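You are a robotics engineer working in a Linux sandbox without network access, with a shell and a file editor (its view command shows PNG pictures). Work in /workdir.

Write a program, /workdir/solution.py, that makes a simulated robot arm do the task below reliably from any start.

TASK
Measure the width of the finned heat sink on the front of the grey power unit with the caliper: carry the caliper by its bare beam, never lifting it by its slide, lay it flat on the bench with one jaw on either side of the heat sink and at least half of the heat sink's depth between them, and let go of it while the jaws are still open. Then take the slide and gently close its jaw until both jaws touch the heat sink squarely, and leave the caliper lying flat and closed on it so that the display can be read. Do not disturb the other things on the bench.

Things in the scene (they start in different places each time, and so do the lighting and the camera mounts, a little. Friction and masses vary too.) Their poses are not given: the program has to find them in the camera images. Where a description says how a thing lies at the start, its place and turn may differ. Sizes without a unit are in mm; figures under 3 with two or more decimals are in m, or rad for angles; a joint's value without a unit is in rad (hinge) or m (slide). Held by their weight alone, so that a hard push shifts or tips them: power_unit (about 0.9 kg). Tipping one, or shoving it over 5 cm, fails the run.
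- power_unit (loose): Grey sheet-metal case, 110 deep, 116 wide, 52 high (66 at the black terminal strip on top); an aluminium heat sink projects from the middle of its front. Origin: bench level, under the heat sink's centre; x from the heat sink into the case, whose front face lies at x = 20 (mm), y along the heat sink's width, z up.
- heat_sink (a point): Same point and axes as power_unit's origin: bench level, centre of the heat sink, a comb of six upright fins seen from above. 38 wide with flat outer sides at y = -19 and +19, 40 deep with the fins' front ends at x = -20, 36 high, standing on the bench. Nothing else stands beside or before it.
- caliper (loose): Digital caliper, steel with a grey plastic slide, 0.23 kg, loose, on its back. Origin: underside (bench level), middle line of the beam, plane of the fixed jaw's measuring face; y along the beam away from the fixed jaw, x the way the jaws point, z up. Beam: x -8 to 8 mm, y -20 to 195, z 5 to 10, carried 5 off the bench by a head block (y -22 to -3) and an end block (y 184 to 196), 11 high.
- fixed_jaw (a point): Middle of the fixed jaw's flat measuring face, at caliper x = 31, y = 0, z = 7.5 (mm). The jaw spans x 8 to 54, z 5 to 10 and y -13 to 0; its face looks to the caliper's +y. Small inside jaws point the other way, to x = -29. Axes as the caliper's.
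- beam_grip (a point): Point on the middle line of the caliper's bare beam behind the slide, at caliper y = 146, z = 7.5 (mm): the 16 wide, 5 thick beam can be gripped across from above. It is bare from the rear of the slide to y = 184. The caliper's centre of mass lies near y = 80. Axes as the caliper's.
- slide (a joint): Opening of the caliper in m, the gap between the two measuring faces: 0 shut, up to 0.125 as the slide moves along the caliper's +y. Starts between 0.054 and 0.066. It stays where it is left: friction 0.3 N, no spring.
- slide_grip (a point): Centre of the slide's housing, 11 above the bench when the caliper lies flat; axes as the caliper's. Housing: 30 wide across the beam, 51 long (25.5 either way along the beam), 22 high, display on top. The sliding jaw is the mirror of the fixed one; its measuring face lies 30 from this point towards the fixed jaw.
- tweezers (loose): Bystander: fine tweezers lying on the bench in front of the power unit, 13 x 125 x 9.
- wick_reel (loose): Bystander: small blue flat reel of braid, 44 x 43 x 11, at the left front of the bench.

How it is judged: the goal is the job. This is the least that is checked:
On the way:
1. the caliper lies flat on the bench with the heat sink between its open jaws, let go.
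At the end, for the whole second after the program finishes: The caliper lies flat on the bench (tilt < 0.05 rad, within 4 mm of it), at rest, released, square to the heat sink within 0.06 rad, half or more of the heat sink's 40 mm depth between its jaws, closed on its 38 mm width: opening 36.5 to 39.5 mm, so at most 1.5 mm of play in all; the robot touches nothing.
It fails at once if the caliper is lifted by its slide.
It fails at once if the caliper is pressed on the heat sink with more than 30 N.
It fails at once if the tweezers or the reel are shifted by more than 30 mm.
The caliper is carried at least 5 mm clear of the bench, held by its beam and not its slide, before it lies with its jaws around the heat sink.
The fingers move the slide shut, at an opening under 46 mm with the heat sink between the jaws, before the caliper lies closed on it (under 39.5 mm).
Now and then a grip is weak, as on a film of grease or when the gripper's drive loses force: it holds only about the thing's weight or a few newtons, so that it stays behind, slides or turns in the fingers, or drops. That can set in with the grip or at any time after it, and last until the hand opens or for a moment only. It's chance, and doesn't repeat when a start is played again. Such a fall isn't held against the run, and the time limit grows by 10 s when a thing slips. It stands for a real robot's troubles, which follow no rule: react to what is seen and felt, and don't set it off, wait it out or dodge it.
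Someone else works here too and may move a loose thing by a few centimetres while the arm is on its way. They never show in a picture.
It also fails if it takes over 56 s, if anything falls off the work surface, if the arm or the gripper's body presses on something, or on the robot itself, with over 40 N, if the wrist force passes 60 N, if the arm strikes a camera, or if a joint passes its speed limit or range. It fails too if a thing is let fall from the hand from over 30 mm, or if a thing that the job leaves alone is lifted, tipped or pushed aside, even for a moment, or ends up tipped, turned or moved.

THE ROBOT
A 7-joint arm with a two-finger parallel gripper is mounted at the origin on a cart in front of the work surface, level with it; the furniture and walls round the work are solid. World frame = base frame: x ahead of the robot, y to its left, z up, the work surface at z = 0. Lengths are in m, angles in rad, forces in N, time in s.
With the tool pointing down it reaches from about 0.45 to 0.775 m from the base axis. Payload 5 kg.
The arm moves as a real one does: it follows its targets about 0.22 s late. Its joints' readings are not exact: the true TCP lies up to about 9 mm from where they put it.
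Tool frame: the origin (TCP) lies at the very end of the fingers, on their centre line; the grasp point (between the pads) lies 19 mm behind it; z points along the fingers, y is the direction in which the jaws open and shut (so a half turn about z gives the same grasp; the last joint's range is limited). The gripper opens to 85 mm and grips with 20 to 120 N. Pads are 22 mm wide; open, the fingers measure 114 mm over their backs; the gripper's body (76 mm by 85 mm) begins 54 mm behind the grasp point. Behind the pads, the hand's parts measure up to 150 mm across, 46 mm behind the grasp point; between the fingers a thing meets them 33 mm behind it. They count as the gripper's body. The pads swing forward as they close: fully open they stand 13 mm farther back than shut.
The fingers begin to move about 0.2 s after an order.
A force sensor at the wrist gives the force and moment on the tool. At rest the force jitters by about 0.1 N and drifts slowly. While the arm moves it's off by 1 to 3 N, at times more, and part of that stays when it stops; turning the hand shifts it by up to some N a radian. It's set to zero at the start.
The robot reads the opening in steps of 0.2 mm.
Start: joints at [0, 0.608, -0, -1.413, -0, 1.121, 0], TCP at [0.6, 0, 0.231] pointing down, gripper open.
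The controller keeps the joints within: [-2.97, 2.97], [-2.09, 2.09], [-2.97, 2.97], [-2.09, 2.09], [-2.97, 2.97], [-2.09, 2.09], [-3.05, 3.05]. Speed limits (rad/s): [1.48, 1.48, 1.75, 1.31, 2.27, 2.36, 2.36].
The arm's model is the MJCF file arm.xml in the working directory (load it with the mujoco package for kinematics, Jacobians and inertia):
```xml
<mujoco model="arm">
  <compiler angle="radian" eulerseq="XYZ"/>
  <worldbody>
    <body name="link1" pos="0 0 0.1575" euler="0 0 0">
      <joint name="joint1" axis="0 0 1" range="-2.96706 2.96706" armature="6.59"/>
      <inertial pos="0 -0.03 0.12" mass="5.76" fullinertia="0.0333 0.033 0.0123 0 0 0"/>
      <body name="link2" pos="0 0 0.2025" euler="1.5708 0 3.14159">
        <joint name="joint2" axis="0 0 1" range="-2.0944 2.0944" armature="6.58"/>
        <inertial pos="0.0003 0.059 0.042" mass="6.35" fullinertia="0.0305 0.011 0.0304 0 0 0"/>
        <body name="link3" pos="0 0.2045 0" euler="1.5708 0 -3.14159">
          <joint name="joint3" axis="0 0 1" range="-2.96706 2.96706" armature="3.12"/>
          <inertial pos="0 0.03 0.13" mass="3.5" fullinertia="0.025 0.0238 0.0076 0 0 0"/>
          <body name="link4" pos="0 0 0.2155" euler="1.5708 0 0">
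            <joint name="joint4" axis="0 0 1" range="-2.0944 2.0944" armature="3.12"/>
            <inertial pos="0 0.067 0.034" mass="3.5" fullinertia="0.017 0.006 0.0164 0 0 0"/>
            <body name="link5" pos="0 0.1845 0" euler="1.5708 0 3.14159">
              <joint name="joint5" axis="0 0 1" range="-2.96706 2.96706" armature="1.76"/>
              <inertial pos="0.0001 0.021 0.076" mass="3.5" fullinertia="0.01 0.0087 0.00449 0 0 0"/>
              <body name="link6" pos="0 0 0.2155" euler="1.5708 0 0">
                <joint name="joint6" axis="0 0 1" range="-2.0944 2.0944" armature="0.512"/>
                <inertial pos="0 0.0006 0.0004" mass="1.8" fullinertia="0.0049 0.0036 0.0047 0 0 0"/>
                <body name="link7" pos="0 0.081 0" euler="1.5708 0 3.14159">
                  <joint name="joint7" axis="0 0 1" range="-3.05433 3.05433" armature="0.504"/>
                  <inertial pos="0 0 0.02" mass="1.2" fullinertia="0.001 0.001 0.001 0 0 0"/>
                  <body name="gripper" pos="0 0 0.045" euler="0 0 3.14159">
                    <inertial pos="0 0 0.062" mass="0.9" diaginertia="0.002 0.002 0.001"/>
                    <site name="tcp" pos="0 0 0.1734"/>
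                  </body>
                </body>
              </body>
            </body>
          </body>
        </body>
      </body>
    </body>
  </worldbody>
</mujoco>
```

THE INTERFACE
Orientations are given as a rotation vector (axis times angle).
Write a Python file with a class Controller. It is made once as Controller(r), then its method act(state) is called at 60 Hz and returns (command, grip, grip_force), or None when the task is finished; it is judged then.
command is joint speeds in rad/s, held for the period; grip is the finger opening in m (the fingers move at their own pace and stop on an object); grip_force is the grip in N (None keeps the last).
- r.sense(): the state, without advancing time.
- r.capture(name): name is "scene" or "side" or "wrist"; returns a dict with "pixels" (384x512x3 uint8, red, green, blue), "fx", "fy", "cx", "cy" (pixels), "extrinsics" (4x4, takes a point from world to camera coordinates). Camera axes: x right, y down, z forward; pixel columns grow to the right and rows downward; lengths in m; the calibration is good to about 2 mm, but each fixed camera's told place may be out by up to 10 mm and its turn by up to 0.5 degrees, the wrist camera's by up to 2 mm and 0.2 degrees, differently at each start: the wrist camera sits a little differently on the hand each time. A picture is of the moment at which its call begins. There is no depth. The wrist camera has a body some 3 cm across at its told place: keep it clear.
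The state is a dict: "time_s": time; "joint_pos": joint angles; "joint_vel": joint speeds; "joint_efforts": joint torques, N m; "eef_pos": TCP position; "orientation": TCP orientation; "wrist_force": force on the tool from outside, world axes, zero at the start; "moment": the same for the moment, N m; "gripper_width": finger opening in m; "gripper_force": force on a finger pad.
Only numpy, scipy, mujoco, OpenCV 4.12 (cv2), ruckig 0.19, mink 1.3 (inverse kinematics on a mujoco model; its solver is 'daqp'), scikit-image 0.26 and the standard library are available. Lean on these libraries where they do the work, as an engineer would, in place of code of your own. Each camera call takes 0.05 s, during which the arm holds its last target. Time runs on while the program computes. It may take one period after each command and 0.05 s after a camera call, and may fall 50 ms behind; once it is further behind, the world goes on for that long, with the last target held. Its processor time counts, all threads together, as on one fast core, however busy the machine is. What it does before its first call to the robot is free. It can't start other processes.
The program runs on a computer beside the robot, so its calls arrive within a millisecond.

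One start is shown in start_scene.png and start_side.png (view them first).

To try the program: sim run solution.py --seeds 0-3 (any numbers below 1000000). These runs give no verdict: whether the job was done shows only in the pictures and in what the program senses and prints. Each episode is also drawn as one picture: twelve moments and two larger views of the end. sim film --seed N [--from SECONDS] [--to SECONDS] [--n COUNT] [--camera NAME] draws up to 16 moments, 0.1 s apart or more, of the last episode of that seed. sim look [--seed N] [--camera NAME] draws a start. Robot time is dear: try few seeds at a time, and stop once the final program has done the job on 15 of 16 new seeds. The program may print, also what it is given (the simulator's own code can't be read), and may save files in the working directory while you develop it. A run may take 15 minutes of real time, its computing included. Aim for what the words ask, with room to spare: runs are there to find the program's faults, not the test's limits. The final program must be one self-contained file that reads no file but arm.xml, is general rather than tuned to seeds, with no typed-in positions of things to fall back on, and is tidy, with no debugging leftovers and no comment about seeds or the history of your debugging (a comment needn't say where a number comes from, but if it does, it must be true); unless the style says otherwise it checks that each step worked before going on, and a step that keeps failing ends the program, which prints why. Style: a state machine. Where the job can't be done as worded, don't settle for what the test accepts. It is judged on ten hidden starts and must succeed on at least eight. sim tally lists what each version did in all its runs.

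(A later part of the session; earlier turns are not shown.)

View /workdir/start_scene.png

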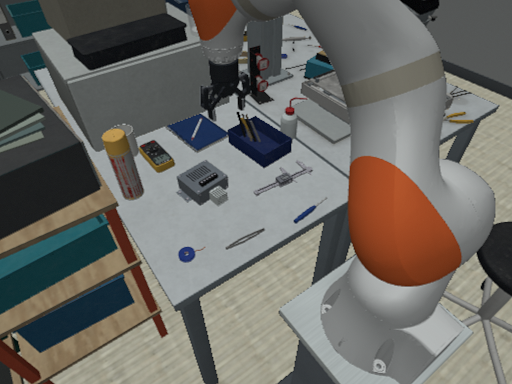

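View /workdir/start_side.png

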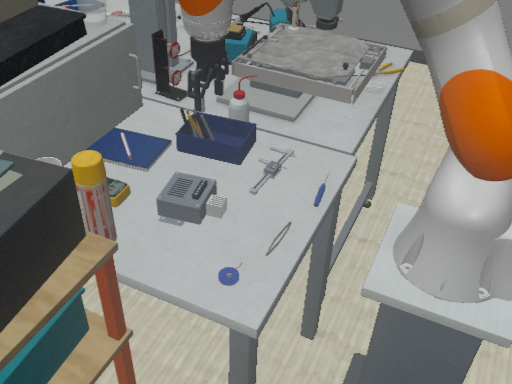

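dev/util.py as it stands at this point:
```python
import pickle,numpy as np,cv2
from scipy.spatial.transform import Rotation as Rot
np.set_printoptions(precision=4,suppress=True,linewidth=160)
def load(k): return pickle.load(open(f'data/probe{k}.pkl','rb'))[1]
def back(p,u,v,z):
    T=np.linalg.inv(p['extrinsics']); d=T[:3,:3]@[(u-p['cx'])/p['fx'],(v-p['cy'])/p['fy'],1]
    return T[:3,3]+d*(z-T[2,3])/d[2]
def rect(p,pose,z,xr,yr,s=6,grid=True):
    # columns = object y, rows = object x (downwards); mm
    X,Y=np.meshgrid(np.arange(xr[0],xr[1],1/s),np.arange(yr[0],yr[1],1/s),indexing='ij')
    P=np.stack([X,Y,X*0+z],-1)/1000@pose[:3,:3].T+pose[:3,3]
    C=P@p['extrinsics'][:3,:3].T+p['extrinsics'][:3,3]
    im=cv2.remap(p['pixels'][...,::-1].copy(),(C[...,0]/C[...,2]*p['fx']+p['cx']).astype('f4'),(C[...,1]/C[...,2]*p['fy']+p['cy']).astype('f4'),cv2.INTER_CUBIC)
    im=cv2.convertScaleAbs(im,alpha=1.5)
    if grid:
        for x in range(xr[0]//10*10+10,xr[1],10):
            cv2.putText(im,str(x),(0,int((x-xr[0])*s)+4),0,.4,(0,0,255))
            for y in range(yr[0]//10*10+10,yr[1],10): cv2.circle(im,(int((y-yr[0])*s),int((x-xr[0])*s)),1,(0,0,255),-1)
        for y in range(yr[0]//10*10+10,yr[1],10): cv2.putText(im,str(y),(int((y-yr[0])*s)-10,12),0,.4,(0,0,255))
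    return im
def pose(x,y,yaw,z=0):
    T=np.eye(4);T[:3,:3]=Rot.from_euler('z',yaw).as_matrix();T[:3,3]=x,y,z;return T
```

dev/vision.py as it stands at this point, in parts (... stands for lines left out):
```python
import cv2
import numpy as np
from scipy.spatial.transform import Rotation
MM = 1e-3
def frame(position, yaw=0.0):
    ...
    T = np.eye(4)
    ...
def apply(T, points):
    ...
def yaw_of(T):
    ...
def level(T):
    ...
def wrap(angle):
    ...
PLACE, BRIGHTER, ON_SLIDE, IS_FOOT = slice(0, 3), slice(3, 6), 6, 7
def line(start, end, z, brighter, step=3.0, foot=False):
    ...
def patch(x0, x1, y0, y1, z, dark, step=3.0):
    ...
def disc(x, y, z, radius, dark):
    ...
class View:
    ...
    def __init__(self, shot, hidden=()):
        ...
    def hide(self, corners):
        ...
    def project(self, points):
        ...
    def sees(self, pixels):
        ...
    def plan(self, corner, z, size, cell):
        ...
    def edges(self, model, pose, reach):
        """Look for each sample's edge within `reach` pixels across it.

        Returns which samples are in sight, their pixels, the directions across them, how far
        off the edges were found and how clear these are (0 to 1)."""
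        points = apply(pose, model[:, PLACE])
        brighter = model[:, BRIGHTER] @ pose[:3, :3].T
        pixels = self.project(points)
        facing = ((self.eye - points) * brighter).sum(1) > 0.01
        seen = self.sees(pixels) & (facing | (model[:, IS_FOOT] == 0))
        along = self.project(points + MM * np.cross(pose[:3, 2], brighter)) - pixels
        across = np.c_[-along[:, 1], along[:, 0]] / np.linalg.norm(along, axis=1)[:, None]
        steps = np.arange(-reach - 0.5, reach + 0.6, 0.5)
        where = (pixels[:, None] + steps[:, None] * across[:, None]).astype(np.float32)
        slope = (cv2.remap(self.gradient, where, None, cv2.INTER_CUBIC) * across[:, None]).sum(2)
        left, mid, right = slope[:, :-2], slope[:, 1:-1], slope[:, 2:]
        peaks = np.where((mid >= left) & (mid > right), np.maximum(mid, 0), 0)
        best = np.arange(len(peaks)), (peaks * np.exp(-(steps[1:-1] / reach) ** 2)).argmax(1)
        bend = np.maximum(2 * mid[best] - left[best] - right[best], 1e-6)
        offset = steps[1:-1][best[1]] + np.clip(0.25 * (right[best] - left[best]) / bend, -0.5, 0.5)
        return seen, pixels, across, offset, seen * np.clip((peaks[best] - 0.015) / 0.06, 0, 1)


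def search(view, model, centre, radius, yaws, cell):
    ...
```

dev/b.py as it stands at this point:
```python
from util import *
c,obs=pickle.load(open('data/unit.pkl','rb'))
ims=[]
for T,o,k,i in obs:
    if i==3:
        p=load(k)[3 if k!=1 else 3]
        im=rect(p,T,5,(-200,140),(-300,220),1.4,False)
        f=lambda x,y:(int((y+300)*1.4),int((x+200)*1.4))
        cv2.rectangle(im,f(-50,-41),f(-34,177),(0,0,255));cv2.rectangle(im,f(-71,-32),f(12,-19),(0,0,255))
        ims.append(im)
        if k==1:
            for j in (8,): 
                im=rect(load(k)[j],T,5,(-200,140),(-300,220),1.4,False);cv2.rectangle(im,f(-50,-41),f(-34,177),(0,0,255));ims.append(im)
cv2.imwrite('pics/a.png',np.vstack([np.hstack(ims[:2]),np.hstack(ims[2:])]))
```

```bash
cd /workdir; cat > solution.py <<'E'
"""Measure the heat sink of the power unit with the caliper.

The caliper and the power unit are found by fitting edge models to the wrist camera's pictures.
The caliper is carried by its beam and lowered around the heat sink. Its fixed jaw is brought to
the heat sink by touch before it is let go, as the slide cannot draw the beam after it. Then the
slide is closed by touch. Controller is the state machine; lengths are in m unless said otherwise.
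"""
from collections import Counter, deque, namedtuple
from enum import Enum, auto
from itertools import product

import cv2
import mink
import mujoco
import numpy as np
import ruckig
from scipy import fft
from scipy.spatial.transform import Rotation

MM = 1e-3
DT = 1 / 60

# The things
SINK_WIDTH = 38 * MM
JAW_LENGTH = 54 * MM            # from the beam's middle line to the jaws' tips
BEAM_WIDTH = 16 * MM
SLIDE_WIDTH = 30 * MM

# The job
SURVEY_PLACES = [(0.505, 0.06, 0.36), (0.55, 0.10, 0.38), (0.50, 0.0, 0.38)]    # for the hand
BEAM_FINGERS, SLIDE_FINGERS = 31 * MM, 41 * MM      # finger openings to come and go with
BEAM_FORCE, SLIDE_FORCE = 80.0, 20.0
BEAM_GRIP_HEIGHT, SLIDE_GRIP_HEIGHT = 2.5 * MM, 7 * MM
SLIDE_GRIP_BEHIND_JAW = 38 * MM                     # clear of the thumb screw
CARRY_HEIGHT = 62 * MM          # the jaws clear every part of the power unit
HOVER_HEIGHT = 40 * MM          # the jaws clear the heat sink
SKIM_HEIGHT = 4 * MM
WIDE_ENOUGH = 47 * MM           # least opening to be lowered around the heat sink
MAX_ATTEMPTS = 5

# Speed and acceleration
FAST, CARRY, NEAR, SLOW = (0.40, 1.2), (0.22, 0.5), (0.07, 0.4), (0.02, 0.15)


# ------------------------------------------------------------------------------------ frames

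FINGERS_DOWN = np.diag([1.0, -1.0, -1.0, 1.0])


def frame(position=(0, 0, 0), yaw=0.0, tilt=(0, 0)):
    """Frame turned about the vertical and then tilted about the world's x and y."""
    T = np.eye(4)
    T[:3, :3] = Rotation.from_euler("zxy", [yaw, *tilt]).as_matrix()
    T[:3, 3] = position
    return T


def coordinates(T):
    """Position, yaw and tilt of a frame, as six numbers."""
    return np.r_[T[:3, 3], Rotation.from_matrix(T[:3, :3]).as_euler("zxy")]


def shift(x=0.0, y=0.0, z=0.0):
    return frame((x, y, z))


def relative(base, T):
    return np.linalg.inv(base) @ T


def apply(T, points):
    return np.asarray(points) @ T[:3, :3].T + T[:3, 3]


def box(T, xs, ys, zs):
    """Corners of a box given in mm in the frame T."""
    return apply(T, MM * np.array(list(product(xs, ys, zs))))


# ------------------------------------------------------------------------------------ edge models
# A model has one row for each sample of an edge: its place, the level direction in which the
# picture gets brighter across it, whether it moves with the slide, and whether it is the foot
# of a wall (seen only from the wall's outer side). The arguments and figures here are in mm.

PLACE, BRIGHTER, ON_SLIDE, IS_FOOT = slice(0, 3), slice(3, 6), 6, 7


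def samples(xy, z, brighter, foot=False):
    rows = np.zeros((len(xy), 8))
    rows[:, :2], rows[:, 2], rows[:, 3:5], rows[:, IS_FOOT] = np.multiply(xy, MM), z * MM, brighter, foot
    return rows


def line(start, end, z, brighter, count, foot=False):
    return samples(np.linspace(start, end, 2 * count + 1)[1::2], z, brighter, foot)


def patch(x0, x1, y0, y1, z, dark, counts):
    """Rectangle with so many samples on each side along x, and on each side along y."""
    s = 1 if dark else -1
    return np.vstack([line((x0, y0), (x1, y0), z, (0, -s), counts[0]), line((x0, y1), (x1, y1), z, (0, s), counts[0]),
                      line((x0, y0), (x0, y1), z, (-s, 0), counts[1]), line((x1, y0), (x1, y1), z, (s, 0), counts[1])])


def disc(x, y, z, radius, dark):
    angle = np.arange(8) * np.pi / 4
    outward = np.c_[np.cos(angle), np.sin(angle)]
    return samples((x, y) + radius * outward, z, outward if dark else -outward)


UNIT = np.vstack(
    [patch(72, 112, y - 1.45, y + 1.45, 52.4, True, (4, 1)) for y in range(-32, 33, 8)]          # vents
    + [disc(42, y, 65.4, 3.3, False) for y in range(-25, 26, 10)]                                # terminals
    + [disc(x, y, 53.6, 2.65, False) for x in (28, 122) for y in (-50, 50)]                      # lid screws
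    + [line((-19, y + 1.5 * s), (13, y + 1.5 * s), 36, (0, -s), 6)                               # fins
       for y in np.arange(-17.5, 18, 7) for s in (-1, 1)]
    + [samples([(-20, y) for y in np.arange(-17.5, 18, 7)], 36, (1, 0)),
       samples([(14, y) for y in range(-14, 15, 7)], 36, (1, 0)), line((20, -18), (20, 18), 36, (-1, 0), 6)]
    + [line((-18, 19 * s), (18, 19 * s), 0, (0, s), 4, foot=True) for s in (-1, 1)]
    + [line((20.6, 32 * s), (20.6, 54 * s), 0, (-1, 0), 6, foot=True) for s in (-1, 1)])

STRIPE = patch(0.9, 4.2, -3.2, 184.8, 10.2, True, (2, 40))
SCALE = np.vstack([line((-7.5, y + 0.5 * s), (-3.5, y + 0.5 * s), 10, (0, s), 1)
                   for y in range(14, 175, 10) for s in (-1, 1)]
                  + [disc(x, 190.3, 11.3, 1.65, True) for x in (-5, 5)])
DISPLAY = np.vstack([patch(-11.3, 3.3, 14.7, 42.9, 22.45, True, (4, 8)),
                     patch(-9.3, 1.3, 16.7, 40.9, 22.45, False, (3, 7))]
                    + [disc(9.55, y, 22.5, 2.6, True) for y in (17.8, 28.8, 39.8)])


def caliper_model(opening, beam=(STRIPE, SCALE)):
    beam = np.vstack(beam)
    display = DISPLAY.copy()
    display[:, 1] += opening
    display[:, ON_SLIDE] = 1
    return np.vstack([beam[(beam[:, 1] < opening) | (beam[:, 1] > opening + 63 * MM)], display])


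def caliper_boxes(pose, opening):
    o = opening / MM
    return [box(pose, *sides) for sides in (((-12, 12), (-24, 198), (0, 12)), ((-31, 57), (-16, 2), (4, 11)),
                                            ((-31, 57), (o - 2, o + 16), (4, 11)), ((-22, 17), (o, o + 58), (0, 23)))]


def unit_boxes(pose):
    return [box(pose, (-22, 20), (-21, 21), (0, 37)), box(pose, (18, 132), (-60, 60), (0, 54)),
            box(pose, (45, 105), (-80, 80), (0, 4))]


def finger_boxes(tool, width):
    w = width / 2 / MM
    pad = ((13, w - 2, 0), (13, w + 12, 0), (14, w - 2, -50), (22, w + 35, -45))
    links = ((22, w - 2, -45), (22, 85, -45), (22, 0, -85), (22, 85, -100))
    return [apply(tool, MM * np.vstack([np.multiply(part, (sx, sy, 1)) for sx in (-1, 1)]))
            for part in (pad, links) for sy in (-1, 1)]


# ------------------------------------------------------------------------------------ vision

Edges = namedtuple("Edges", "seen pixels across offset clarity")


class View:
    """One picture from the wrist camera, ready for finding edges."""

    def __init__(self, shot):
        self.colour = shot["pixels"].astype(np.float32)
        self.to_camera = shot["extrinsics"]
        self.eye = np.linalg.inv(self.to_camera)[:3, 3]
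        self.K = np.array([[shot["fx"], 0, shot["cx"]], [0, shot["fy"], shot["cy"]], [0, 0, 1]])
        grey = cv2.cvtColor(self.colour, cv2.COLOR_RGB2GRAY)
        self.grey = cv2.GaussianBlur(grey / np.percentile(grey[::4, ::4], 75), (0, 0), 0.6)
        self.gradient = np.dstack([cv2.Scharr(self.grey, -1, *d, scale=1 / 32) for d in ((1, 0), (0, 1))])
        self.free = np.zeros(grey.shape, np.uint8)
        self.free[4:-4, 4:-4] = 1

    def hide(self, bodies):
        """Ignore the parts of the picture that these convex bodies cover."""
        for corners in bodies:
            cv2.fillConvexPoly(self.free, cv2.convexHull(self.project(corners).round().astype(np.int32)), 0)

    def project(self, points):
        h = apply(self.to_camera, points) @ self.K.T
        return h[:, :2] / h[:, 2:]

    def homography(self, plane):
        """From x, y in a frame to pixels."""
        return self.K @ self.to_camera[:3] @ plane[:, [0, 1, 3]]

    def plan(self, plane, size, cell):
        """Edge directions on a grid in a frame's x-y plane, as complex numbers of length 0 to 1."""
        H = self.homography(plane) @ np.diag([cell, cell, 1])
        grey = cv2.GaussianBlur(self.grey, (0, 0), 0.4 * cell * self.K[0, 0] / (self.eye[2] - plane[2, 3]))
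        grey = cv2.warpPerspective(grey, H, (size, size), flags=cv2.INTER_LINEAR | cv2.WARP_INVERSE_MAP)
        free = cv2.warpPerspective(self.free, H, (size, size), flags=cv2.INTER_NEAREST | cv2.WARP_INVERSE_MAP)
        slope = cv2.Scharr(grey, -1, 1, 0, scale=1 / 32) + 1j * cv2.Scharr(grey, -1, 0, 1, scale=1 / 32)
        return slope * free / np.hypot(np.abs(slope), 0.05)

    def edges(self, model, pose, reach):
        """Look for each sample's edge within `reach` pixels across it."""
        points = apply(pose, model[:, PLACE])
        brighter = model[:, BRIGHTER] @ pose[:3, :3].T
        pixels = self.project(points)
        u, v = np.clip(pixels.round().astype(int), 0, np.array(self.free.shape[::-1]) - 1).T
        facing = ((self.eye - points) * brighter).sum(1) > 10 * MM
        seen = (self.free[v, u] > 0) & (facing | (model[:, IS_FOOT] == 0))
        along = self.project(points + MM * np.cross(pose[:3, 2], brighter)) - pixels
        across = np.c_[-along[:, 1], along[:, 0]] / np.linalg.norm(along, axis=1)[:, None]
        steps = np.arange(-reach - 0.5, reach + 0.6, 0.5)
        where = (pixels[:, None] + steps[:, None] * across[:, None]).astype(np.float32)
        slope = (cv2.remap(self.gradient, where, None, cv2.INTER_CUBIC) * across[:, None]).sum(2)
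        left, mid, right = slope[:, :-2], slope[:, 1:-1], slope[:, 2:]
        peaks = np.where((mid >= left) & (mid > right), np.maximum(mid, 0), 0)
        best = np.arange(len(peaks)), (peaks * np.exp(-(steps[1:-1] / reach) ** 2)).argmax(1)
        bend = np.maximum(2 * mid[best] - left[best] - right[best], 1e-6)
        offset = steps[1:-1][best[1]] + np.clip(0.25 * (right[best] - left[best]) / bend, -0.5, 0.5)
        return Edges(seen, pixels, across, offset, seen * np.clip((peaks[best] - 0.012) / 0.05, 0, 1))

    def agreement(self, model, pose, tolerance=1.0):
        """How many of the model's samples lie on an edge, and how many are in sight."""
        edges = self.edges(model, pose, 2)
        return np.sum((edges.clarity > 0.2) & (np.abs(edges.offset) < tolerance)), np.sum(edges.seen)

    def confirms(self, model, pose, least):
        matched, seen = self.agreement(model, pose)
        return matched >= max(least, 0.6 * seen)


def search(view, model, guess, radius, turn):
    """Best match of a model's edges in the plane of a guessed pose, up to `radius` and `turn` from it."""
    cell = max(1.0 * MM, (view.eye[2] - guess[2, 3]) / view.K[0, 0])
    middle = np.r_[(model[:, :2].min(0) + model[:, :2].max(0)) / 2, 0]
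    places = model[:, PLACE] - middle
    spots = (places[:, 0] + 1j * places[:, 1]) / cell
    brighter = model[:, BRIGHTER] @ (1, 1j, 0)
    extent, cells = int(np.abs(spots).max()) + 1, int(radius / cell)
    size = fft.next_fast_len(2 * (cells + extent) + 1)
    corner = guess @ frame(middle - np.array([1, 1, 0]) * (cells + extent) * cell)
    heights = (places[:, 2] / (4 * MM)).round()
    layers = [heights == height for height in np.unique(heights)]
    spectra = [fft.fft2(view.plan(corner @ shift(z=places[layer, 2].mean()), size, cell)) for layer in layers]
    best_score, best_pose = -np.inf, None
    for yaw in np.linspace(-turn, turn, 2 * int(np.ceil(turn * extent / 1.5)) + 1):
        turned = spots * np.exp(1j * yaw) + extent * (1 + 1j)
        rows, columns = turned.imag.round().astype(int), turned.real.round().astype(int)
        total = 0
        for layer, spectrum in zip(layers, spectra):
            template = np.zeros((size, size), np.complex64)
            np.add.at(template, (rows[layer], columns[layer]), brighter[layer] * np.exp(1j * yaw))
            total = total + spectrum * fft.fft2(template).conj()
        _, score, _, at = cv2.minMaxLoc(fft.ifft2(total).real[:2 * cells + 1, :2 * cells + 1].copy())
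        if score > best_score:
            best_score = score
            best_pose = guess @ frame(middle + np.r_[np.subtract(at, cells) * cell, 0], yaw) @ frame(-middle)
    return best_pose


def refine(view, model, guess, tilt_doubt):
    """Robust least-squares fit to the edges. Returns the pose and how much wider the slide stands."""
    doubt = np.array([10 * MM, 10 * MM, 4 * MM, 0.1, tilt_doubt, tilt_doubt, 2 * MM])

    def placed(x):
        moved = model.copy()
        moved[:, 1] += x[6] * model[:, ON_SLIDE]
        return moved, guess @ frame(x[:3], x[3], x[4:6])

    def pixels_at(x):
        moved, pose = placed(x)
        return view.project(apply(pose, moved[:, PLACE]))

    x = np.zeros(7)
    for reach in (4, 3, 3, 2, 2, 1.5, 1.5, 1.5):
        edges = view.edges(*placed(x), reach)
        J = np.column_stack([((pixels_at(x + 1e-5 * unit) - edges.pixels) * edges.across).sum(1) / 1e-5
                             for unit in np.eye(7)])
        weight = edges.clarity / np.hypot(1, edges.offset / (reach / 4)) / 0.5
        x += np.linalg.lstsq(np.vstack([J * weight[:, None], np.diag(1 / doubt)]),
                             np.r_[edges.offset * weight, -x / doubt], rcond=None)[0]
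    return placed(x)[1], x[6]


def find_unit(view, guess, radius, turn, tilt_doubt=0.003):
    """Pose of the power unit, or None."""
    pose, _ = refine(view, UNIT, search(view, UNIT, guess, radius, turn), tilt_doubt)
    return pose if view.confirms(UNIT, pose, least=35) else None


def find_caliper(view, guess, opening, radius, turn, openings=None, tilt_doubt=0.003):
    """Pose and opening of the caliper, or None. `openings` are tried if the slide may have moved."""
    rough = caliper_model(opening, beam=[STRIPE[np.abs(STRIPE[:, 1] - opening - 30 * MM) < 65 * MM]])
    slide = refine(view, rough, search(view, rough, guess, radius, turn), tilt_doubt)[0] @ shift(y=opening)

    def merit(candidate):
        matched, seen = view.agreement(caliper_model(candidate), slide @ shift(y=-candidate), tolerance=1.3)
        return matched - 0.5 * seen

    if openings is not None:
        opening = max(openings, key=merit)
    pose, wider = refine(view, caliper_model(opening), slide @ shift(y=-opening), tilt_doubt)
    model = caliper_model(opening + wider)
    found = view.confirms(model, pose, least=50) and view.confirms(model[model[:, ON_SLIDE] > 0], pose, least=30)
    return (pose, opening + wider) if found else None


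def find_bystanders(view, bench):
    """Points on the blue things and the thin dark things that lie on the bench."""
    red, green, blue = np.moveaxis(view.colour, 2, 0)
    plain = (view.grey > 0.7) & (np.ptp(view.colour, axis=2) < 0.13 * green)
    plain = cv2.morphologyEx(plain.astype(np.uint8), cv2.MORPH_OPEN, np.ones((7, 7)))
    outline = max(cv2.findContours(plain, cv2.RETR_EXTERNAL, cv2.CHAIN_APPROX_SIMPLE)[0], key=cv2.contourArea)
    top = cv2.erode(cv2.fillConvexPoly(np.zeros_like(plain), cv2.convexHull(outline), 1), np.ones((5, 5)))
    thin = (cv2.morphologyEx(view.grey, cv2.MORPH_BLACKHAT, np.ones((9, 9))) > 0.17) & (red < 1.15 * green)
    v, u = np.nonzero((thin | (blue > 1.6 * red)) & (top > 0) & (view.free > 0))
    middle_height = bench @ shift(z=5 * MM)
    h = np.c_[u, v, np.ones(len(u))] @ np.linalg.inv(view.homography(middle_height)).T
    return apply(middle_height, np.c_[h[:, :2] / h[:, 2:], np.zeros(len(u))])


# ------------------------------------------------------------------------------------ layout

def measuring_pose(unit, depth, gap=0.0):
    """The caliper with `depth` of the heat sink between its jaws and its fixed jaw `gap` short of it."""
    return unit @ shift(depth - 20 * MM - JAW_LENGTH, -SINK_WIDTH / 2 - gap)


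def crowding(pose, outlines, points):
    """Cost of points that lie in or near rectangles (x0, x1, y0, y1 in mm) of a frame."""
    x, y, _ = apply(np.linalg.inv(pose), points).T / MM
    cost = 0.0
    for x0, x1, y0, y1 in outlines:
        clearance = np.maximum.reduce([x0 - x, x - x1, y0 - y, y - y1]).min(initial=np.inf)
        cost += max(0.0, 7 - clearance) ** 2
    return cost


def plan_layout(unit, caliper, opening, bystanders, grips):
    """Depth at the heat sink and grip along the beam that keep jaws and fingers clear of other things."""
    o = opening / MM
    beam_hand, slide_hand = BEAM_FINGERS / 2 / MM + 8, SLIDE_FINGERS / 2 / MM + 8
    body = [(-9, 9, -30, 196), (-29, 0, -16, 0), (-29, 0, 30, o + 6), (-slide_hand, slide_hand, 64, o + 50)]
    nearby = bystanders[np.linalg.norm(bystanders - unit[:3, 3], axis=1) < 0.22]
    sink = apply(unit, MM * np.array(list(product(range(-20, 21, 5), range(-19, 20, 19), [0]))))
    near_caliper = np.vstack([bystanders[np.linalg.norm(bystanders - caliper[:3, 3], axis=1) < 0.22], sink])

    def cost(choice):
        depth, grip = choice
        g = grip / MM
        return (crowding(measuring_pose(unit, depth), body + [(-beam_hand, beam_hand, g - 20, g + 11)], nearby)
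                + crowding(caliper, [(-beam_hand, beam_hand, g - 11, g + 11)], near_caliper)
                + 0.2 * abs(depth / MM - 32) + 0.05 * abs(g - o - 77))

    return min(product(np.arange(28, 37.1, 1.5) * MM, grips), key=cost)


# ------------------------------------------------------------------------------------ arm

class Arm:
    """Straight moves of the hand. The moves are generators that yield once for each period.

    The hand's frame is the tool's with z up and y mirrored, so its x points to the camera."""

    SPEED_LIMITS = np.array([1.48, 1.48, 1.75, 1.31, 2.27, 2.36, 2.36])

    def __init__(self, model, state):
        self.joints = mink.Configuration(model, state["joint_pos"])
        self.reach = mink.FrameTask("tcp", "site", position_cost=1.0, orientation_cost=0.05)
        self.posture = mink.PostureTask(model, cost=[1e-4, 1e-4, 1e-3, 1e-4, 1e-4, 1e-4, 1e-4], gain=0.02)
        self.posture.set_target(state["joint_pos"])
        self.limits = [mink.ConfigurationLimit(model, gain=0.2, min_distance_from_limits=0.012),
                       mink.VelocityLimit(model, {f"joint{i + 1}": 0.8 * v for i, v in enumerate(self.SPEED_LIMITS)})]
        self.loads = deque(maxlen=12)
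        self.update(state)
        self.target = self.pose
        self.fingers, self.grip_force = state["gripper_width"], SLIDE_FORCE
        self.watch = None

    def update(self, state):
        self.tool = np.eye(4)
        self.tool[:3, :3] = Rotation.from_rotvec(state["orientation"]).as_matrix()
        self.tool[:3, 3] = state["eef_pos"]
        self.pose = self.tool @ FINGERS_DOWN
        self.width = state["gripper_width"]
        self.loads.append(np.r_[state["wrist_force"], state["moment"]])

    def load(self, periods=4):
        """Force and moment on the hand, averaged over the last periods."""
        return np.mean(list(self.loads)[-periods:], axis=0)

    def command(self):
        self.reach.set_target(mink.SE3.from_matrix(self.target @ FINGERS_DOWN))
        speeds = mink.solve_ik(self.joints, [self.reach, self.posture], DT, "daqp", 1e-12, limits=self.limits)
        self.joints.integrate_inplace(speeds, DT)
        return speeds, self.fingers, self.grip_force

    def wait(self, seconds):
        for _ in range(round(seconds / DT)):
            yield

    def move(self, goal, pace, stop=None, settle=0.3):
        """Go to `goal`, or stop where `stop()` comes true. Returns whether it got there."""
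        speed, acceleration = pace
        planner, plan, step = ruckig.Ruckig(6, DT), ruckig.InputParameter(6), ruckig.OutputParameter(6)
        plan.current_position, plan.target_position = coordinates(self.target), coordinates(goal)
        plan.max_velocity = [speed] * 3 + [4 * speed] * 3
        plan.max_acceleration = [acceleration] * 3 + [4 * acceleration] * 3
        plan.max_jerk = [8 * a for a in plan.max_acceleration]
        plan.synchronization = ruckig.Synchronization.Phase
        moving = True
        while moving or settle > 0:
            if moving:
                moving = planner.update(plan, step) == ruckig.Result.Working
                step.pass_to_input(plan)
                x = step.new_position
                self.target = frame(x[:3], x[3], x[4:])
            else:
                settle -= DT
            yield
            if stop and stop():
                yield from self.halt()
                return False
        return True

    def halt(self):
        """The arm lags its target, so take the target back to where the arm is."""
        start, end = coordinates(self.target), coordinates(self.pose)
        periods = 2 + int(np.linalg.norm(end[:3] - start[:3]) / (0.2 * DT))
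        for x in np.linspace(start, end, periods + 1)[1:]:
            self.target = frame(x[:3], x[3], x[4:])
            yield
        yield from self.wait(0.3)

    def resisted(self, direction, force):
        """A test for something pushing back along `direction` with `force` more than now."""
        before = self.load(8)[:3]
        return lambda: (before - self.load()[:3]) @ direction > force

    def feel(self, direction, distance, speed, force):
        """Creep until something pushes back. Returns whether it did."""
        goal = frame(direction * distance) @ self.target
        return not (yield from self.move(goal, (speed, 0.1), self.resisted(direction, force)))

    def grip(self, force):
        """Close the fingers until they stop."""
        self.fingers, self.grip_force = 0.0, force
        yield from self.wait(0.35)
        widths = deque([np.inf], maxlen=8)
        while max(widths) - self.width > 0.3 * MM:
            widths.append(self.width)
            yield

    def release(self, opening):
        """Open the fingers. Returns whether they opened."""
        self.fingers = opening
        for _ in range(round(1.5 / DT)):
            yield
            if self.width > opening - 2 * MM:
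                return True
        return False


# ------------------------------------------------------------------------------------ state machine

class State(Enum):
    SURVEY = auto()
    SIGHT_CALIPER = auto()
    OPEN_SLIDE = auto()
    GRIP_BEAM = auto()
    LIFT = auto()
    CARRY = auto()
    LOWER = auto()
    SEAT = auto()
    SET_DOWN = auto()
    INSPECT = auto()
    CLOSE_SLIDE = auto()
    WITHDRAW = auto()
    DONE = auto()


UP = np.array([0.0, 0.0, 1.0])
HAND_ON_CALIPER = frame(yaw=-np.pi / 2)     # fingers close across the beam, camera towards the jaws
ANY_OPENING = np.arange(0, 101) * MM


class Controller:
    """Each state is the method of the same name: it yields while the arm works and returns the next state."""

    def __init__(self, r):
        model = mujoco.MjModel.from_xml_path("arm.xml")
        self.robot = r
        self.arm = Arm(model, r.sense())
        self.unit = self.caliper = self.opening = self.bystanders = None
        self.tilt = np.zeros(2)         # of the bench, as the joint readings make it seem
        self.depth = self.grip_at = None
        self.hand_on_beam = None        # the hand in the caliper's frame, as the camera saw it
        self.holding = False
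        self.attempts = Counter()
        self.trouble = "none"
        self.time = 0.0
        self.machine = self.run()

    def act(self, state):
        self.time = state["time_s"]
        self.arm.update(state)
        return None if next(self.machine, State.DONE) is State.DONE else self.arm.command()

    def run(self):
        state = State.SURVEY
        while state is not State.DONE:
            self.attempts[state] += 1
            if self.attempts[state] > MAX_ATTEMPTS:
                print(f"Giving up: {state.name} was tried {MAX_ATTEMPTS} times. Last trouble: {self.trouble}.")
                if self.holding:
                    yield from self.set_down()
                return
            state = yield from getattr(self, state.name.lower())()

    def retry(self, state, trouble):
        self.trouble = trouble
        print(f"{self.time:.1f} s: {trouble}; next {state.name}")
        return state

    # -------------------------------------------------------------------------------- looking

    def look(self):
        view = View(self.robot.capture("wrist"))
        view.hide(finger_boxes(self.arm.tool, self.arm.width))
        return view

    def flat(self, pose):
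        """The same place and yaw, parallel to the bench."""
        return frame(pose[:3, 3], coordinates(pose)[3], self.tilt)

    def spot_caliper(self, view, radius, turn, openings=None):
        found = find_caliper(view, self.caliper, self.opening, radius, turn, openings)
        if found:
            self.caliper, self.opening = self.flat(found[0]), found[1]
        return bool(found)

    def spot_unit(self, view, radius, turn):
        if self.holding:
            view.hide(caliper_boxes(self.carried(), self.opening))
        found = find_unit(view, self.unit, radius, turn)
        if found is None:
            return False
        change = found[:3, 3] - self.unit[:3, 3]
        if np.linalg.norm(change[:2]) < 10 * MM:    # the arm's own error, which is the same for the bystanders
            self.bystanders = self.bystanders + change
        self.unit = self.flat(found)
        return True

    def carried(self):
        """Where the caliper is if it sits in the fingers as it did when gripped."""
        return self.arm.pose @ np.linalg.inv(self.hand_on_beam)

    def still_held(self, view):
        expected = self.carried()
        model = caliper_model(self.opening)
        pose, wider = refine(view, model, expected, tilt_doubt=0.02)
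        error = np.abs(coordinates(relative(expected, pose)))
        return (view.confirms(model, pose, least=50) and abs(wider) < 1.5 * MM
                and np.all(error < (1 * MM, 1.5 * MM, 3.5 * MM, 0.008, 0.04, 0.025)))

    def placement(self):
        """Depth of heat sink between the jaws, gap at the fixed jaw and skew."""
        x, y, _, skew = coordinates(relative(self.unit, self.caliper))[:4]
        depth = x + JAW_LENGTH + 20 * MM
        return depth, -SINK_WIDTH / 2 - y - skew * (JAW_LENGTH - depth / 2), skew

    def straddles(self):
        depth, gap, skew = self.placement()
        return 10 * MM < depth < 42 * MM and -2 * MM < gap < self.opening - SINK_WIDTH + 2 * MM and abs(skew) < 0.15

    # -------------------------------------------------------------------------------- moving

    def hand_at(self, along, height):
        """The hand astride the lying caliper, with the camera's offset taken out once a grip has shown it."""
        x, _, _, yaw = coordinates(HAND_ON_CALIPER if self.hand_on_beam is None else self.hand_on_beam)[:4]
        return self.caliper @ frame((x, along, height), yaw)

    def rise(self, height):
        """Straight up until the fingers are `height` above the bench."""
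        lack = self.caliper[2, 3] + height - self.arm.target[2, 3]
        if lack > 0:
            yield from self.arm.move(shift(z=lack) @ self.arm.target, CARRY, settle=0)

    def carry_to(self, pose, pace, obstacle_force=6.0):
        """Move the held caliper. Returns False if it met something or its weight left the fingers."""
        before = self.arm.load(8)

        def tipping(load):
            return load[3:] @ self.arm.pose[:3, 1]

        tipping_before = tipping(before)

        def upset():
            load = self.arm.load(6)
            return np.linalg.norm(load[:3] - before[:3]) > obstacle_force or tipping_before - tipping(load) > 0.10

        return (yield from self.arm.move(pose @ self.hand_on_beam, pace, upset))

    def take_slide(self):
        """Grip the slide from above. Returns whether it is between the fingers."""
        arm = self.arm
        along = self.opening + SLIDE_GRIP_BEHIND_JAW
        arm.fingers = SLIDE_FINGERS
        yield from arm.move(self.hand_at(along, 30 * MM), CARRY, settle=0.2)
        if not self.spot_caliper(self.look(), 10 * MM, 0.03):
            return False
        if not (yield from arm.move(self.hand_at(along, SLIDE_GRIP_HEIGHT), NEAR, arm.resisted(-UP, 5.0))):
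            return False
        yield from arm.grip(SLIDE_FORCE)
        return abs(arm.width - SLIDE_WIDTH) < 3 * MM

    def let_go(self, opening):
        """Open the fingers and clear the caliper; the hand stays where it is if they will not open."""
        while not (yield from self.arm.release(opening)):
            self.attempts["release"] += 1
        self.holding = False
        yield from self.rise(32 * MM)

    # -------------------------------------------------------------------------------- states

    def survey(self):
        """Find everything from high above the bench."""
        place = SURVEY_PLACES[(self.attempts[State.SURVEY] - 1) % len(SURVEY_PLACES)]
        self.arm.fingers = 85 * MM
        yield from self.arm.move(frame(place), FAST)
        view = self.look()
        in_view = np.r_[view.eye[:2], 0] - (0.04, 0, 0)
        unit = find_unit(view, frame(in_view + (0, 0.08, 0)), 0.19, 0.6, tilt_doubt=0.015)
        if unit is None:
            return self.retry(State.SURVEY, "the power unit was not found")
        self.tilt = coordinates(unit)[4:]
        bench = frame(unit[:3, 3], 0, self.tilt)
        view.hide(unit_boxes(unit))
        guess = bench @ frame(np.r_[in_view[:2] - unit[:2, 3], 0] - (0.03, 0.16, 0), -0.15)
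        found = find_caliper(view, guess, 60 * MM, 0.2, 0.8, ANY_OPENING)
        if found is None:
            return self.retry(State.SURVEY, "the caliper was not found")
        self.unit, self.caliper, self.opening = unit, self.flat(found[0]), found[1]
        view.hide(caliper_boxes(*found))
        self.bystanders = find_bystanders(view, bench)
        return State.SIGHT_CALIPER

    def sight_caliper(self):
        """Measure the caliper from straight above, with its whole length in view."""
        self.arm.fingers = 85 * MM if self.arm.target[2, 3] > 0.1 else self.arm.fingers
        yield from self.rise(75 * MM)
        self.arm.fingers = 85 * MM
        yield from self.arm.move(self.hand_at(120 * MM, 130 * MM), FAST)
        if not self.spot_caliper(self.look(), 70 * MM, 0.5, ANY_OPENING):
            return self.retry(State.SURVEY, "the caliper was not where it was last seen")
        return State.GRIP_BEAM if self.opening > WIDE_ENOUGH else State.OPEN_SLIDE

    def open_slide(self):
        """Draw the slide back if a knock has closed it too far to go around the heat sink."""
        if (yield from self.take_slide()):
            along = self.caliper[:3, 1]
            travel = 58 * MM - self.opening
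            yield from self.arm.move(frame(along * travel) @ self.arm.target, SLOW, self.arm.resisted(along, 5.0))
        yield from self.let_go(SLIDE_FINGERS)
        return State.SIGHT_CALIPER

    def grip_beam(self):
        arm = self.arm
        grips = np.arange(self.opening + 73 * MM, 170 * MM, 4 * MM)
        self.depth, self.grip_at = plan_layout(self.unit, self.caliper, self.opening, self.bystanders, grips)
        arm.fingers = BEAM_FINGERS
        yield from arm.move(self.hand_at(self.grip_at, 28 * MM), CARRY)
        expected = self.caliper
        if not self.spot_caliper(self.look(), 15 * MM, 0.05):
            return self.retry(State.SIGHT_CALIPER, "the caliper has been moved")
        if np.linalg.norm(relative(expected, self.caliper)[:2, 3]) > 5 * MM:
            return self.retry(State.GRIP_BEAM, "the caliper has been moved a little")
        goal = self.hand_at(self.grip_at, BEAM_GRIP_HEIGHT)
        if not (yield from arm.move(goal, (0.04, 0.3), arm.resisted(-UP, 4.0))):
            if arm.pose[2, 3] > goal[2, 3] + 3 * MM:
                return self.retry(State.SIGHT_CALIPER, "the fingers met something above the beam")
            yield from arm.move(shift(z=2.5 * MM) @ arm.target, NEAR)
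        yield from arm.grip(BEAM_FORCE)
        if abs(arm.width - BEAM_WIDTH) > 3 * MM or not self.spot_caliper(self.look(), 6 * MM, 0.02):
            yield from self.let_go(BEAM_FINGERS)
            return self.retry(State.SIGHT_CALIPER, "the fingers missed the beam")
        self.hand_on_beam = relative(self.caliper, arm.pose)
        self.holding = True
        return State.LIFT

    def lift(self):
        """Lift a little first, so that a poor grip shows where a fall does no harm."""
        in_place = self.straddles()
        height = SKIM_HEIGHT if in_place else 14 * MM
        yield from self.arm.move(shift(z=height) @ self.arm.target, NEAR, settle=0.4)
        if not self.still_held(self.look()):
            return self.retry(State.SET_DOWN, "the caliper slipped as it was lifted")
        if in_place:
            return State.SEAT
        if not (yield from self.carry_to(shift(z=CARRY_HEIGHT) @ self.caliper, CARRY)):
            return self.retry(State.SET_DOWN, "the caliper slipped as it was raised")
        return State.CARRY

    def carry(self):
        """Stop with both jaws short of the heat sink, where the camera has a clear view of it."""
        higher = 25 * MM * ((self.attempts[State.CARRY] - 1) % 3)
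        pose = measuring_pose(self.unit, self.depth, gap=self.opening + 20 * MM) @ shift(z=CARRY_HEIGHT + higher)
        arrived = yield from self.carry_to(pose, CARRY)
        view = self.look()
        if not self.still_held(view):
            return self.retry(State.SET_DOWN, "the caliper slipped on the way")
        if not arrived:
            return self.retry(State.CARRY, "the load on the hand changed on the way")
        if not self.spot_unit(view, 55 * MM, 0.3):
            return self.retry(State.CARRY, "the power unit was not seen")
        self.depth, _ = plan_layout(self.unit, self.caliper, self.opening, self.bystanders, [self.grip_at])
        return State.LOWER

    def lower(self):
        """Bring the open jaws over the heat sink, check that it is still there, and lower them around it."""
        def astride(height):
            return measuring_pose(self.unit, self.depth, gap=(self.opening - SINK_WIDTH) / 2) @ shift(z=height)

        arrived = yield from self.carry_to(astride(CARRY_HEIGHT - 10 * MM), CARRY)
        view, expected = self.look(), self.unit
        if not self.still_held(view):
            return self.retry(State.SET_DOWN, "the caliper slipped above the heat sink")
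        if not (arrived and self.spot_unit(view, 8 * MM, 0.03)
                and np.linalg.norm(relative(expected, self.unit)[:2, 3]) < 3 * MM):
            yield from self.carry_to(shift(z=10 * MM) @ self.carried(), NEAR)
            return self.retry(State.CARRY, "the heat sink is not below the jaws")
        arrived = yield from self.carry_to(astride(SKIM_HEIGHT), NEAR, obstacle_force=4.0)
        if not self.still_held(self.look()):
            return self.retry(State.SET_DOWN, "the caliper slipped as it was lowered")
        if not arrived and self.carried()[2, 3] - self.unit[2, 3] > SKIM_HEIGHT + 2 * MM:
            yield from self.arm.move(astride(CARRY_HEIGHT) @ self.hand_on_beam, NEAR)
            return self.retry(State.CARRY, "the caliper met something on the way down")
        return State.SEAT

    def seat(self):
        """Touch the heat sink with the fixed jaw, lay the caliper down there and let go."""
        arm = self.arm
        gap = min(2.5 * MM, (self.opening - SINK_WIDTH) / 2)
        pose = measuring_pose(self.unit, self.depth, gap) @ shift(z=SKIM_HEIGHT)
        yield from arm.move(pose @ self.hand_on_beam, SLOW, arm.resisted(self.unit[:3, 1], 2.0), settle=0.4)
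        yield from arm.feel(self.unit[:3, 1], gap + 2.5 * MM, 2.5 * MM, 0.9)
        landed = yield from arm.feel(-self.unit[:3, 2], SKIM_HEIGHT + 4 * MM, 5 * MM, 3.0)
        if not landed:
            return self.retry(State.SET_DOWN, "the caliper did not touch the bench")
        self.caliper = self.flat(self.carried())
        yield from self.let_go(BEAM_FINGERS)
        return State.INSPECT

    def set_down(self):
        """After a slip: ease the grip so that the caliper can turn flat again, lower it and let go."""
        arm = self.arm
        arm.grip_force = SLIDE_FORCE
        lying = self.flat(self.carried())
        lying[2, 3] = min(self.caliper[2, 3], self.unit[2, 3]) + 2 * MM
        yield from arm.move(lying @ self.hand_on_beam, NEAR, arm.resisted(-UP, 8.0))
        self.caliper = lying @ shift(z=-2 * MM)
        yield from self.let_go(BEAM_FINGERS)
        return State.SIGHT_CALIPER

    def inspect(self):
        """See how the released caliper lies on the heat sink and decide what it still needs."""
        self.arm.fingers = SLIDE_FINGERS
        yield from self.arm.move(self.hand_at(90 * MM, 60 * MM), CARRY)
        view = self.look()
        if not (self.spot_caliper(view, 15 * MM, 0.08, ANY_OPENING) and self.spot_unit(view, 40 * MM, 0.1)):
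            return self.retry(State.SURVEY, "the caliper was not seen at the heat sink")
        depth, gap, skew = self.placement()
        print(f"{self.time:.1f} s: opening {self.opening / MM:.1f} mm, gap at the fixed jaw {gap / MM:.1f} mm, "
              f"depth {depth / MM:.1f} mm, skew {skew:.3f} rad")
        in_place = self.straddles() and depth > 23 * MM and abs(skew) < 0.03
        if in_place and self.opening < SINK_WIDTH + 0.9 * MM:
            return State.WITHDRAW
        if in_place and gap < 0.7 * MM:
            return State.CLOSE_SLIDE
        return self.retry(State.GRIP_BEAM if self.straddles() else State.SIGHT_CALIPER,
                          "the fixed jaw does not lie squarely on the heat sink")

    def close_slide(self):
        """Run the slide up to the heat sink, the last of the way by touch."""
        arm = self.arm
        if not (yield from self.take_slide()):
            yield from self.let_go(SLIDE_FINGERS)
            return self.retry(State.INSPECT, "the fingers missed the slide")
        inward = -self.caliper[:3, 1]
        play = self.opening - SINK_WIDTH
        run_up = max(play - 2.5 * MM, 0)
        if (yield from arm.move(frame(inward * run_up) @ arm.target, SLOW, arm.resisted(inward, 3.0), settle=0.4)):
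            yield from arm.feel(inward, play - run_up + 1.5 * MM, 2 * MM, 1.5)
        self.opening = SINK_WIDTH
        yield from self.let_go(SLIDE_FINGERS)
        return State.INSPECT

    def withdraw(self):
        """Leave the display in plain view."""
        yield from self.arm.move(self.hand_at(0, 170 * MM), FAST)
        print(f"Done: the caliper lies closed on the heat sink, opening {self.opening / MM:.1f} mm.")
        return State.DONE
E
cat > dev/tsurvey.py <<'E'
import sys,glob,time; sys.path.insert(0,'.')
from util import pickle,rect
from solution import *
np.set_printoptions(precision=4,suppress=True,linewidth=160)
ims=[];ov=[]
for n,f in enumerate(sorted(glob.glob('data/sv_*'))):
    p=pickle.load(open(f,'rb'))[1][0];st=p['st']
    tool=np.eye(4);tool[:3,:3]=Rotation.from_rotvec(st['orientation']).as_matrix();tool[:3,3]=st['eef_pos']
    t=time.time();view=View(p);view.hide(finger_boxes(tool,.085))
    in_view=np.r_[view.eye[:2],0]-(.02,.015,0)
    unit=find_unit(view,frame(in_view+(0,.08,0)),.19,.6,.015);t1=time.time()
    if unit is None: print(n,'no unit');continue
    ua=view.agreement(UNIT,unit)
    tilt=coordinates(unit)[4:];bench=frame(unit[:3,3],0,tilt);view.hide(unit_boxes(unit))
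    guess = bench @ frame(np.r_[in_view[:2] - unit[:2, 3], 0] - (0.03, 0.16, 0), -0.15)
    found=find_caliper(view,guess,.06,.2,.8,ANY_OPENING);t2=time.time()
    if found is None: print(n,'no cal');continue
    ca=view.agreement(caliper_model(found[1]),found[0])
    view.hide(caliper_boxes(*found));by=find_bystanders(view,bench);t3=time.time()
    d,g=plan_layout(unit,found[0],found[1],by,np.arange(found[1]+.073,.17,.004));t4=time.time()
    P=measuring_pose(unit,d)
    print(n,coordinates(unit),*ua,coordinates(found[0])[:4],'%.4f'%found[1],*ca,len(by),'d%.1f g%.0f r%.3f'%(d*1e3,g*1e3,np.hypot(*apply(P,[0,.076,0])[:2])),'%.2f %.2f %.2f %.2f'%(t1-t,t2-t1,t3-t2,t4-t3))
    if unit[0,3]<.5:
        im=rect(p,P,5,(-70,80),(-60,220),3,False);o=found[1]*1e3;g*=1e3
        F=lambda x,y:(int((y+60)*3),int((x+70)*3))
        for x0,x1,y0,y1 in [(-9,9,-22,196),(-29,54,-7,0),(-29,0,38,o+6),(-28.5,28.5,64,o+50),(-23.5,23.5,g-20,g+11)]: cv2.rectangle(im,F(x0,y0),F(x1,y1),(0,0,255))
        for q in apply(np.linalg.inv(P),by)*1e3: cv2.circle(im,F(*q[:2]),1,(0,255,0),-1)
        ims.append(im)
ims+=[ims[0]*0]*(len(ims)%2)
cv2.imwrite('pics/a.png',np.vstack([np.hstack(ims[i:i+2]) for i in range(0,len(ims),2)]))
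E
OMP_NUM_THREADS=1 OPENBLAS_NUM_THREADS=1 python dev/tsurvey.py
```

View /workdir/pics/a.png

```text
0 [ 0.5816  0.0392  0.0061  0.0387 -0.0188 -0.0068] 184 192 [ 0.4057 -0.1781  0.0061 -0.6356] 0.0633 137 160 8123 d32.5 g140 r0.546 0.45 0.22 0.02 0.01
1 [ 0.5466  0.0306  0.0045 -0.2086 -0.0178  0.0048] 248 261 [ 0.4592 -0.2628  0.006  -0.1987] 0.0652 139 164 7695 d32.5 g142 r0.526 0.36 0.20 0.02 0.01
2 [ 0.5847  0.1593  0.0048 -0.2073 -0.0017 -0.004 ] 175 187 [ 0.4204 -0.1682  0.0049 -0.6768] 0.0575 138 164 8211 d32.5 g135 r0.599 0.36 0.18 0.03 0.02
3 [ 0.4423  0.2217  0.0039  0.2226 -0.0014 -0.006 ] 245 263 [ 0.4272 -0.1588  0.0057 -0.2907] 0.0612 137 163 6436 d37.0 g166 r0.477 0.35 0.21 0.03 0.01
4 [ 0.4581  0.1047  0.005   0.1392 -0.0046 -0.0034] 253 263 [ 0.4246 -0.2246  0.006  -0.5125] 0.0556 148 164 8078 d37.0 g133 r0.442 0.34 0.19 0.02 0.01
5 [ 0.5899  0.1214  0.0039 -0.1123 -0.0064 -0.0076] 161 173 [ 0.4907 -0.1607  0.004  -0.0169] 0.0548 138 162 8041 d32.5 g132 r0.584 0.32 0.22 0.02 0.02
6 [ 0.5668  0.136   0.0058 -0.1375 -0.002   0.0013] 206 218 [ 0.4475 -0.1074  0.0054  0.1135] 0.0643 135 161 8141 d32.5 g141 r0.569 0.38 0.20 0.02 0.02
7 [ 0.5482  0.0908  0.0061 -0.069   0.0056 -0.0117] 231 244 [ 0.4199 -0.2534  0.006  -0.2423] 0.0628 141 162 7963 d32.5 g140 r0.532 0.37 0.20 0.03 0.01
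8 [ 0.5678  0.1534  0.0049  0.1367 -0.0016 -0.0081] 205 217 [ 0.4592 -0.1228  0.0053  0.1876] 0.0550 138 162 7826 d32.5 g132 r0.558 0.35 0.23 0.02 0.02
9 [ 0.589   0.061   0.0047 -0.1796  0.0057 -0.0115] 171 174 [ 0.4416 -0.2372  0.0055  0.0089] 0.0602 136 162 8076 d32.5 g137 r0.572 0.35 0.21 0.02 0.02
10 [ 0.4211  0.1787  0.0022 -0.2392 -0.0021 -0.0013] 251 263 [ 0.4018 -0.1487  0.0035 -0.6708] 0.0657 132 164 8206 d37.0 g143 r0.467 0.34 0.22 0.02 0.01
11 [ 0.4767  0.2497  0.0047 -0.1639  0.0006 -0.006 ] 252 263 [ 0.4654 -0.2235  0.0061 -0.3711] 0.0653 142 164 8140 d37.0 g142 r0.547 0.34 0.20 0.02 0.02
12 [ 0.5489  0.0758  0.0067 -0.1275  0.0101 -0.0115] 231 239 [ 0.4467 -0.1519  0.0068 -0.4079] 0.0660 139 164 8075 d32.5 g143 r0.533 0.33 0.20 0.03 0.01
13 [ 0.5663 -0.0219  0.0066  0.1742 -0.0079  0.0004] 209 221 [ 0.4573 -0.2506  0.0068 -0.1996] 0.0605 141 163 7018 d32.5 g138 r0.516 0.36 0.22 0.02 0.02
14 [ 0.5335  0.1844  0.0058 -0.2324 -0.0029 -0.0083] 237 255 [ 0.4503 -0.1918  0.0071  0.0124] 0.0601 133 162 8080 d32.5 g137 r0.564 0.38 0.21 0.02 0.02
15 [ 0.5326  0.1543  0.0054 -0.0806 -0.0045 -0.0094] 250 262 [ 0.4376 -0.2914  0.007  -0.1702] 0.0549 134 162 7172 d32.5 g132 r0.540 0.33 0.20 0.02 0.02
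16 [ 0.5251  0.1666  0.0065 -0.2136  0.0002 -0.0071] 252 263 [ 0.4286 -0.2096  0.0068 -0.0506] 0.0606 139 163 8099 d32.5 g138 r0.548 0.34 0.23 0.02 0.02
17 [ 0.6109  0.0581  0.0039 -0.0734  0.012  -0.0097] 138 165 [ 0.4583 -0.2487  0.0064 -0.3804] 0.0634 130 160 8031 d32.5 g140 r0.586 0.37 0.23 0.02 0.02
18 [ 0.5882  0.1503  0.0055 -0.2243  0.0004 -0.0075] 170 181 [ 0.4343 -0.1139  0.004  -0.1591] 0.0585 134 162 8119 d32.5 g136 r0.600 0.34 0.22 0.02 0.01
19 [ 0.6214  0.024   0.002   0.0119  0.0081 -0.0087] 111 121 [ 0.4315 -0.2868  0.002  -0.1124] 0.0625 130 162 9118 d32.5 g140 r0.585 0.39 0.21 0.03 0.02
20 [ 0.5966  0.1036  0.0038  0.0741 -0.0024 -0.0113] 157 169 [ 0.4301 -0.2292  0.0039 -0.2357] 0.0551 141 162 8096 d32.5 g132 r0.573 0.34 0.21 0.02 0.01
21 [ 0.5198  0.1878  0.0049 -0.2076 -0.0022 -0.0078] 245 263 [ 0.4333 -0.1341  0.0053 -0.5205] 0.0662 140 164 8093 d32.5 g143 r0.552 0.33 0.20 0.02 0.01
22 [ 0.5429  0.1569  0.0067 -0.1972 -0.0007 -0.0044] 254 255 [ 0.4465 -0.0965  0.0052 -0.1302] 0.0627 140 162 8208 d32.5 g140 r0.559 0.34 0.24 0.02 0.01
23 [ 0.572   0.0416  0.0052  0.0036 -0.0185 -0.0081] 201 210 [ 0.448  -0.253   0.0037 -0.2907] 0.0631 139 160 7674 d32.5 g140 r0.539 0.36 0.21 0.02 0.02
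```

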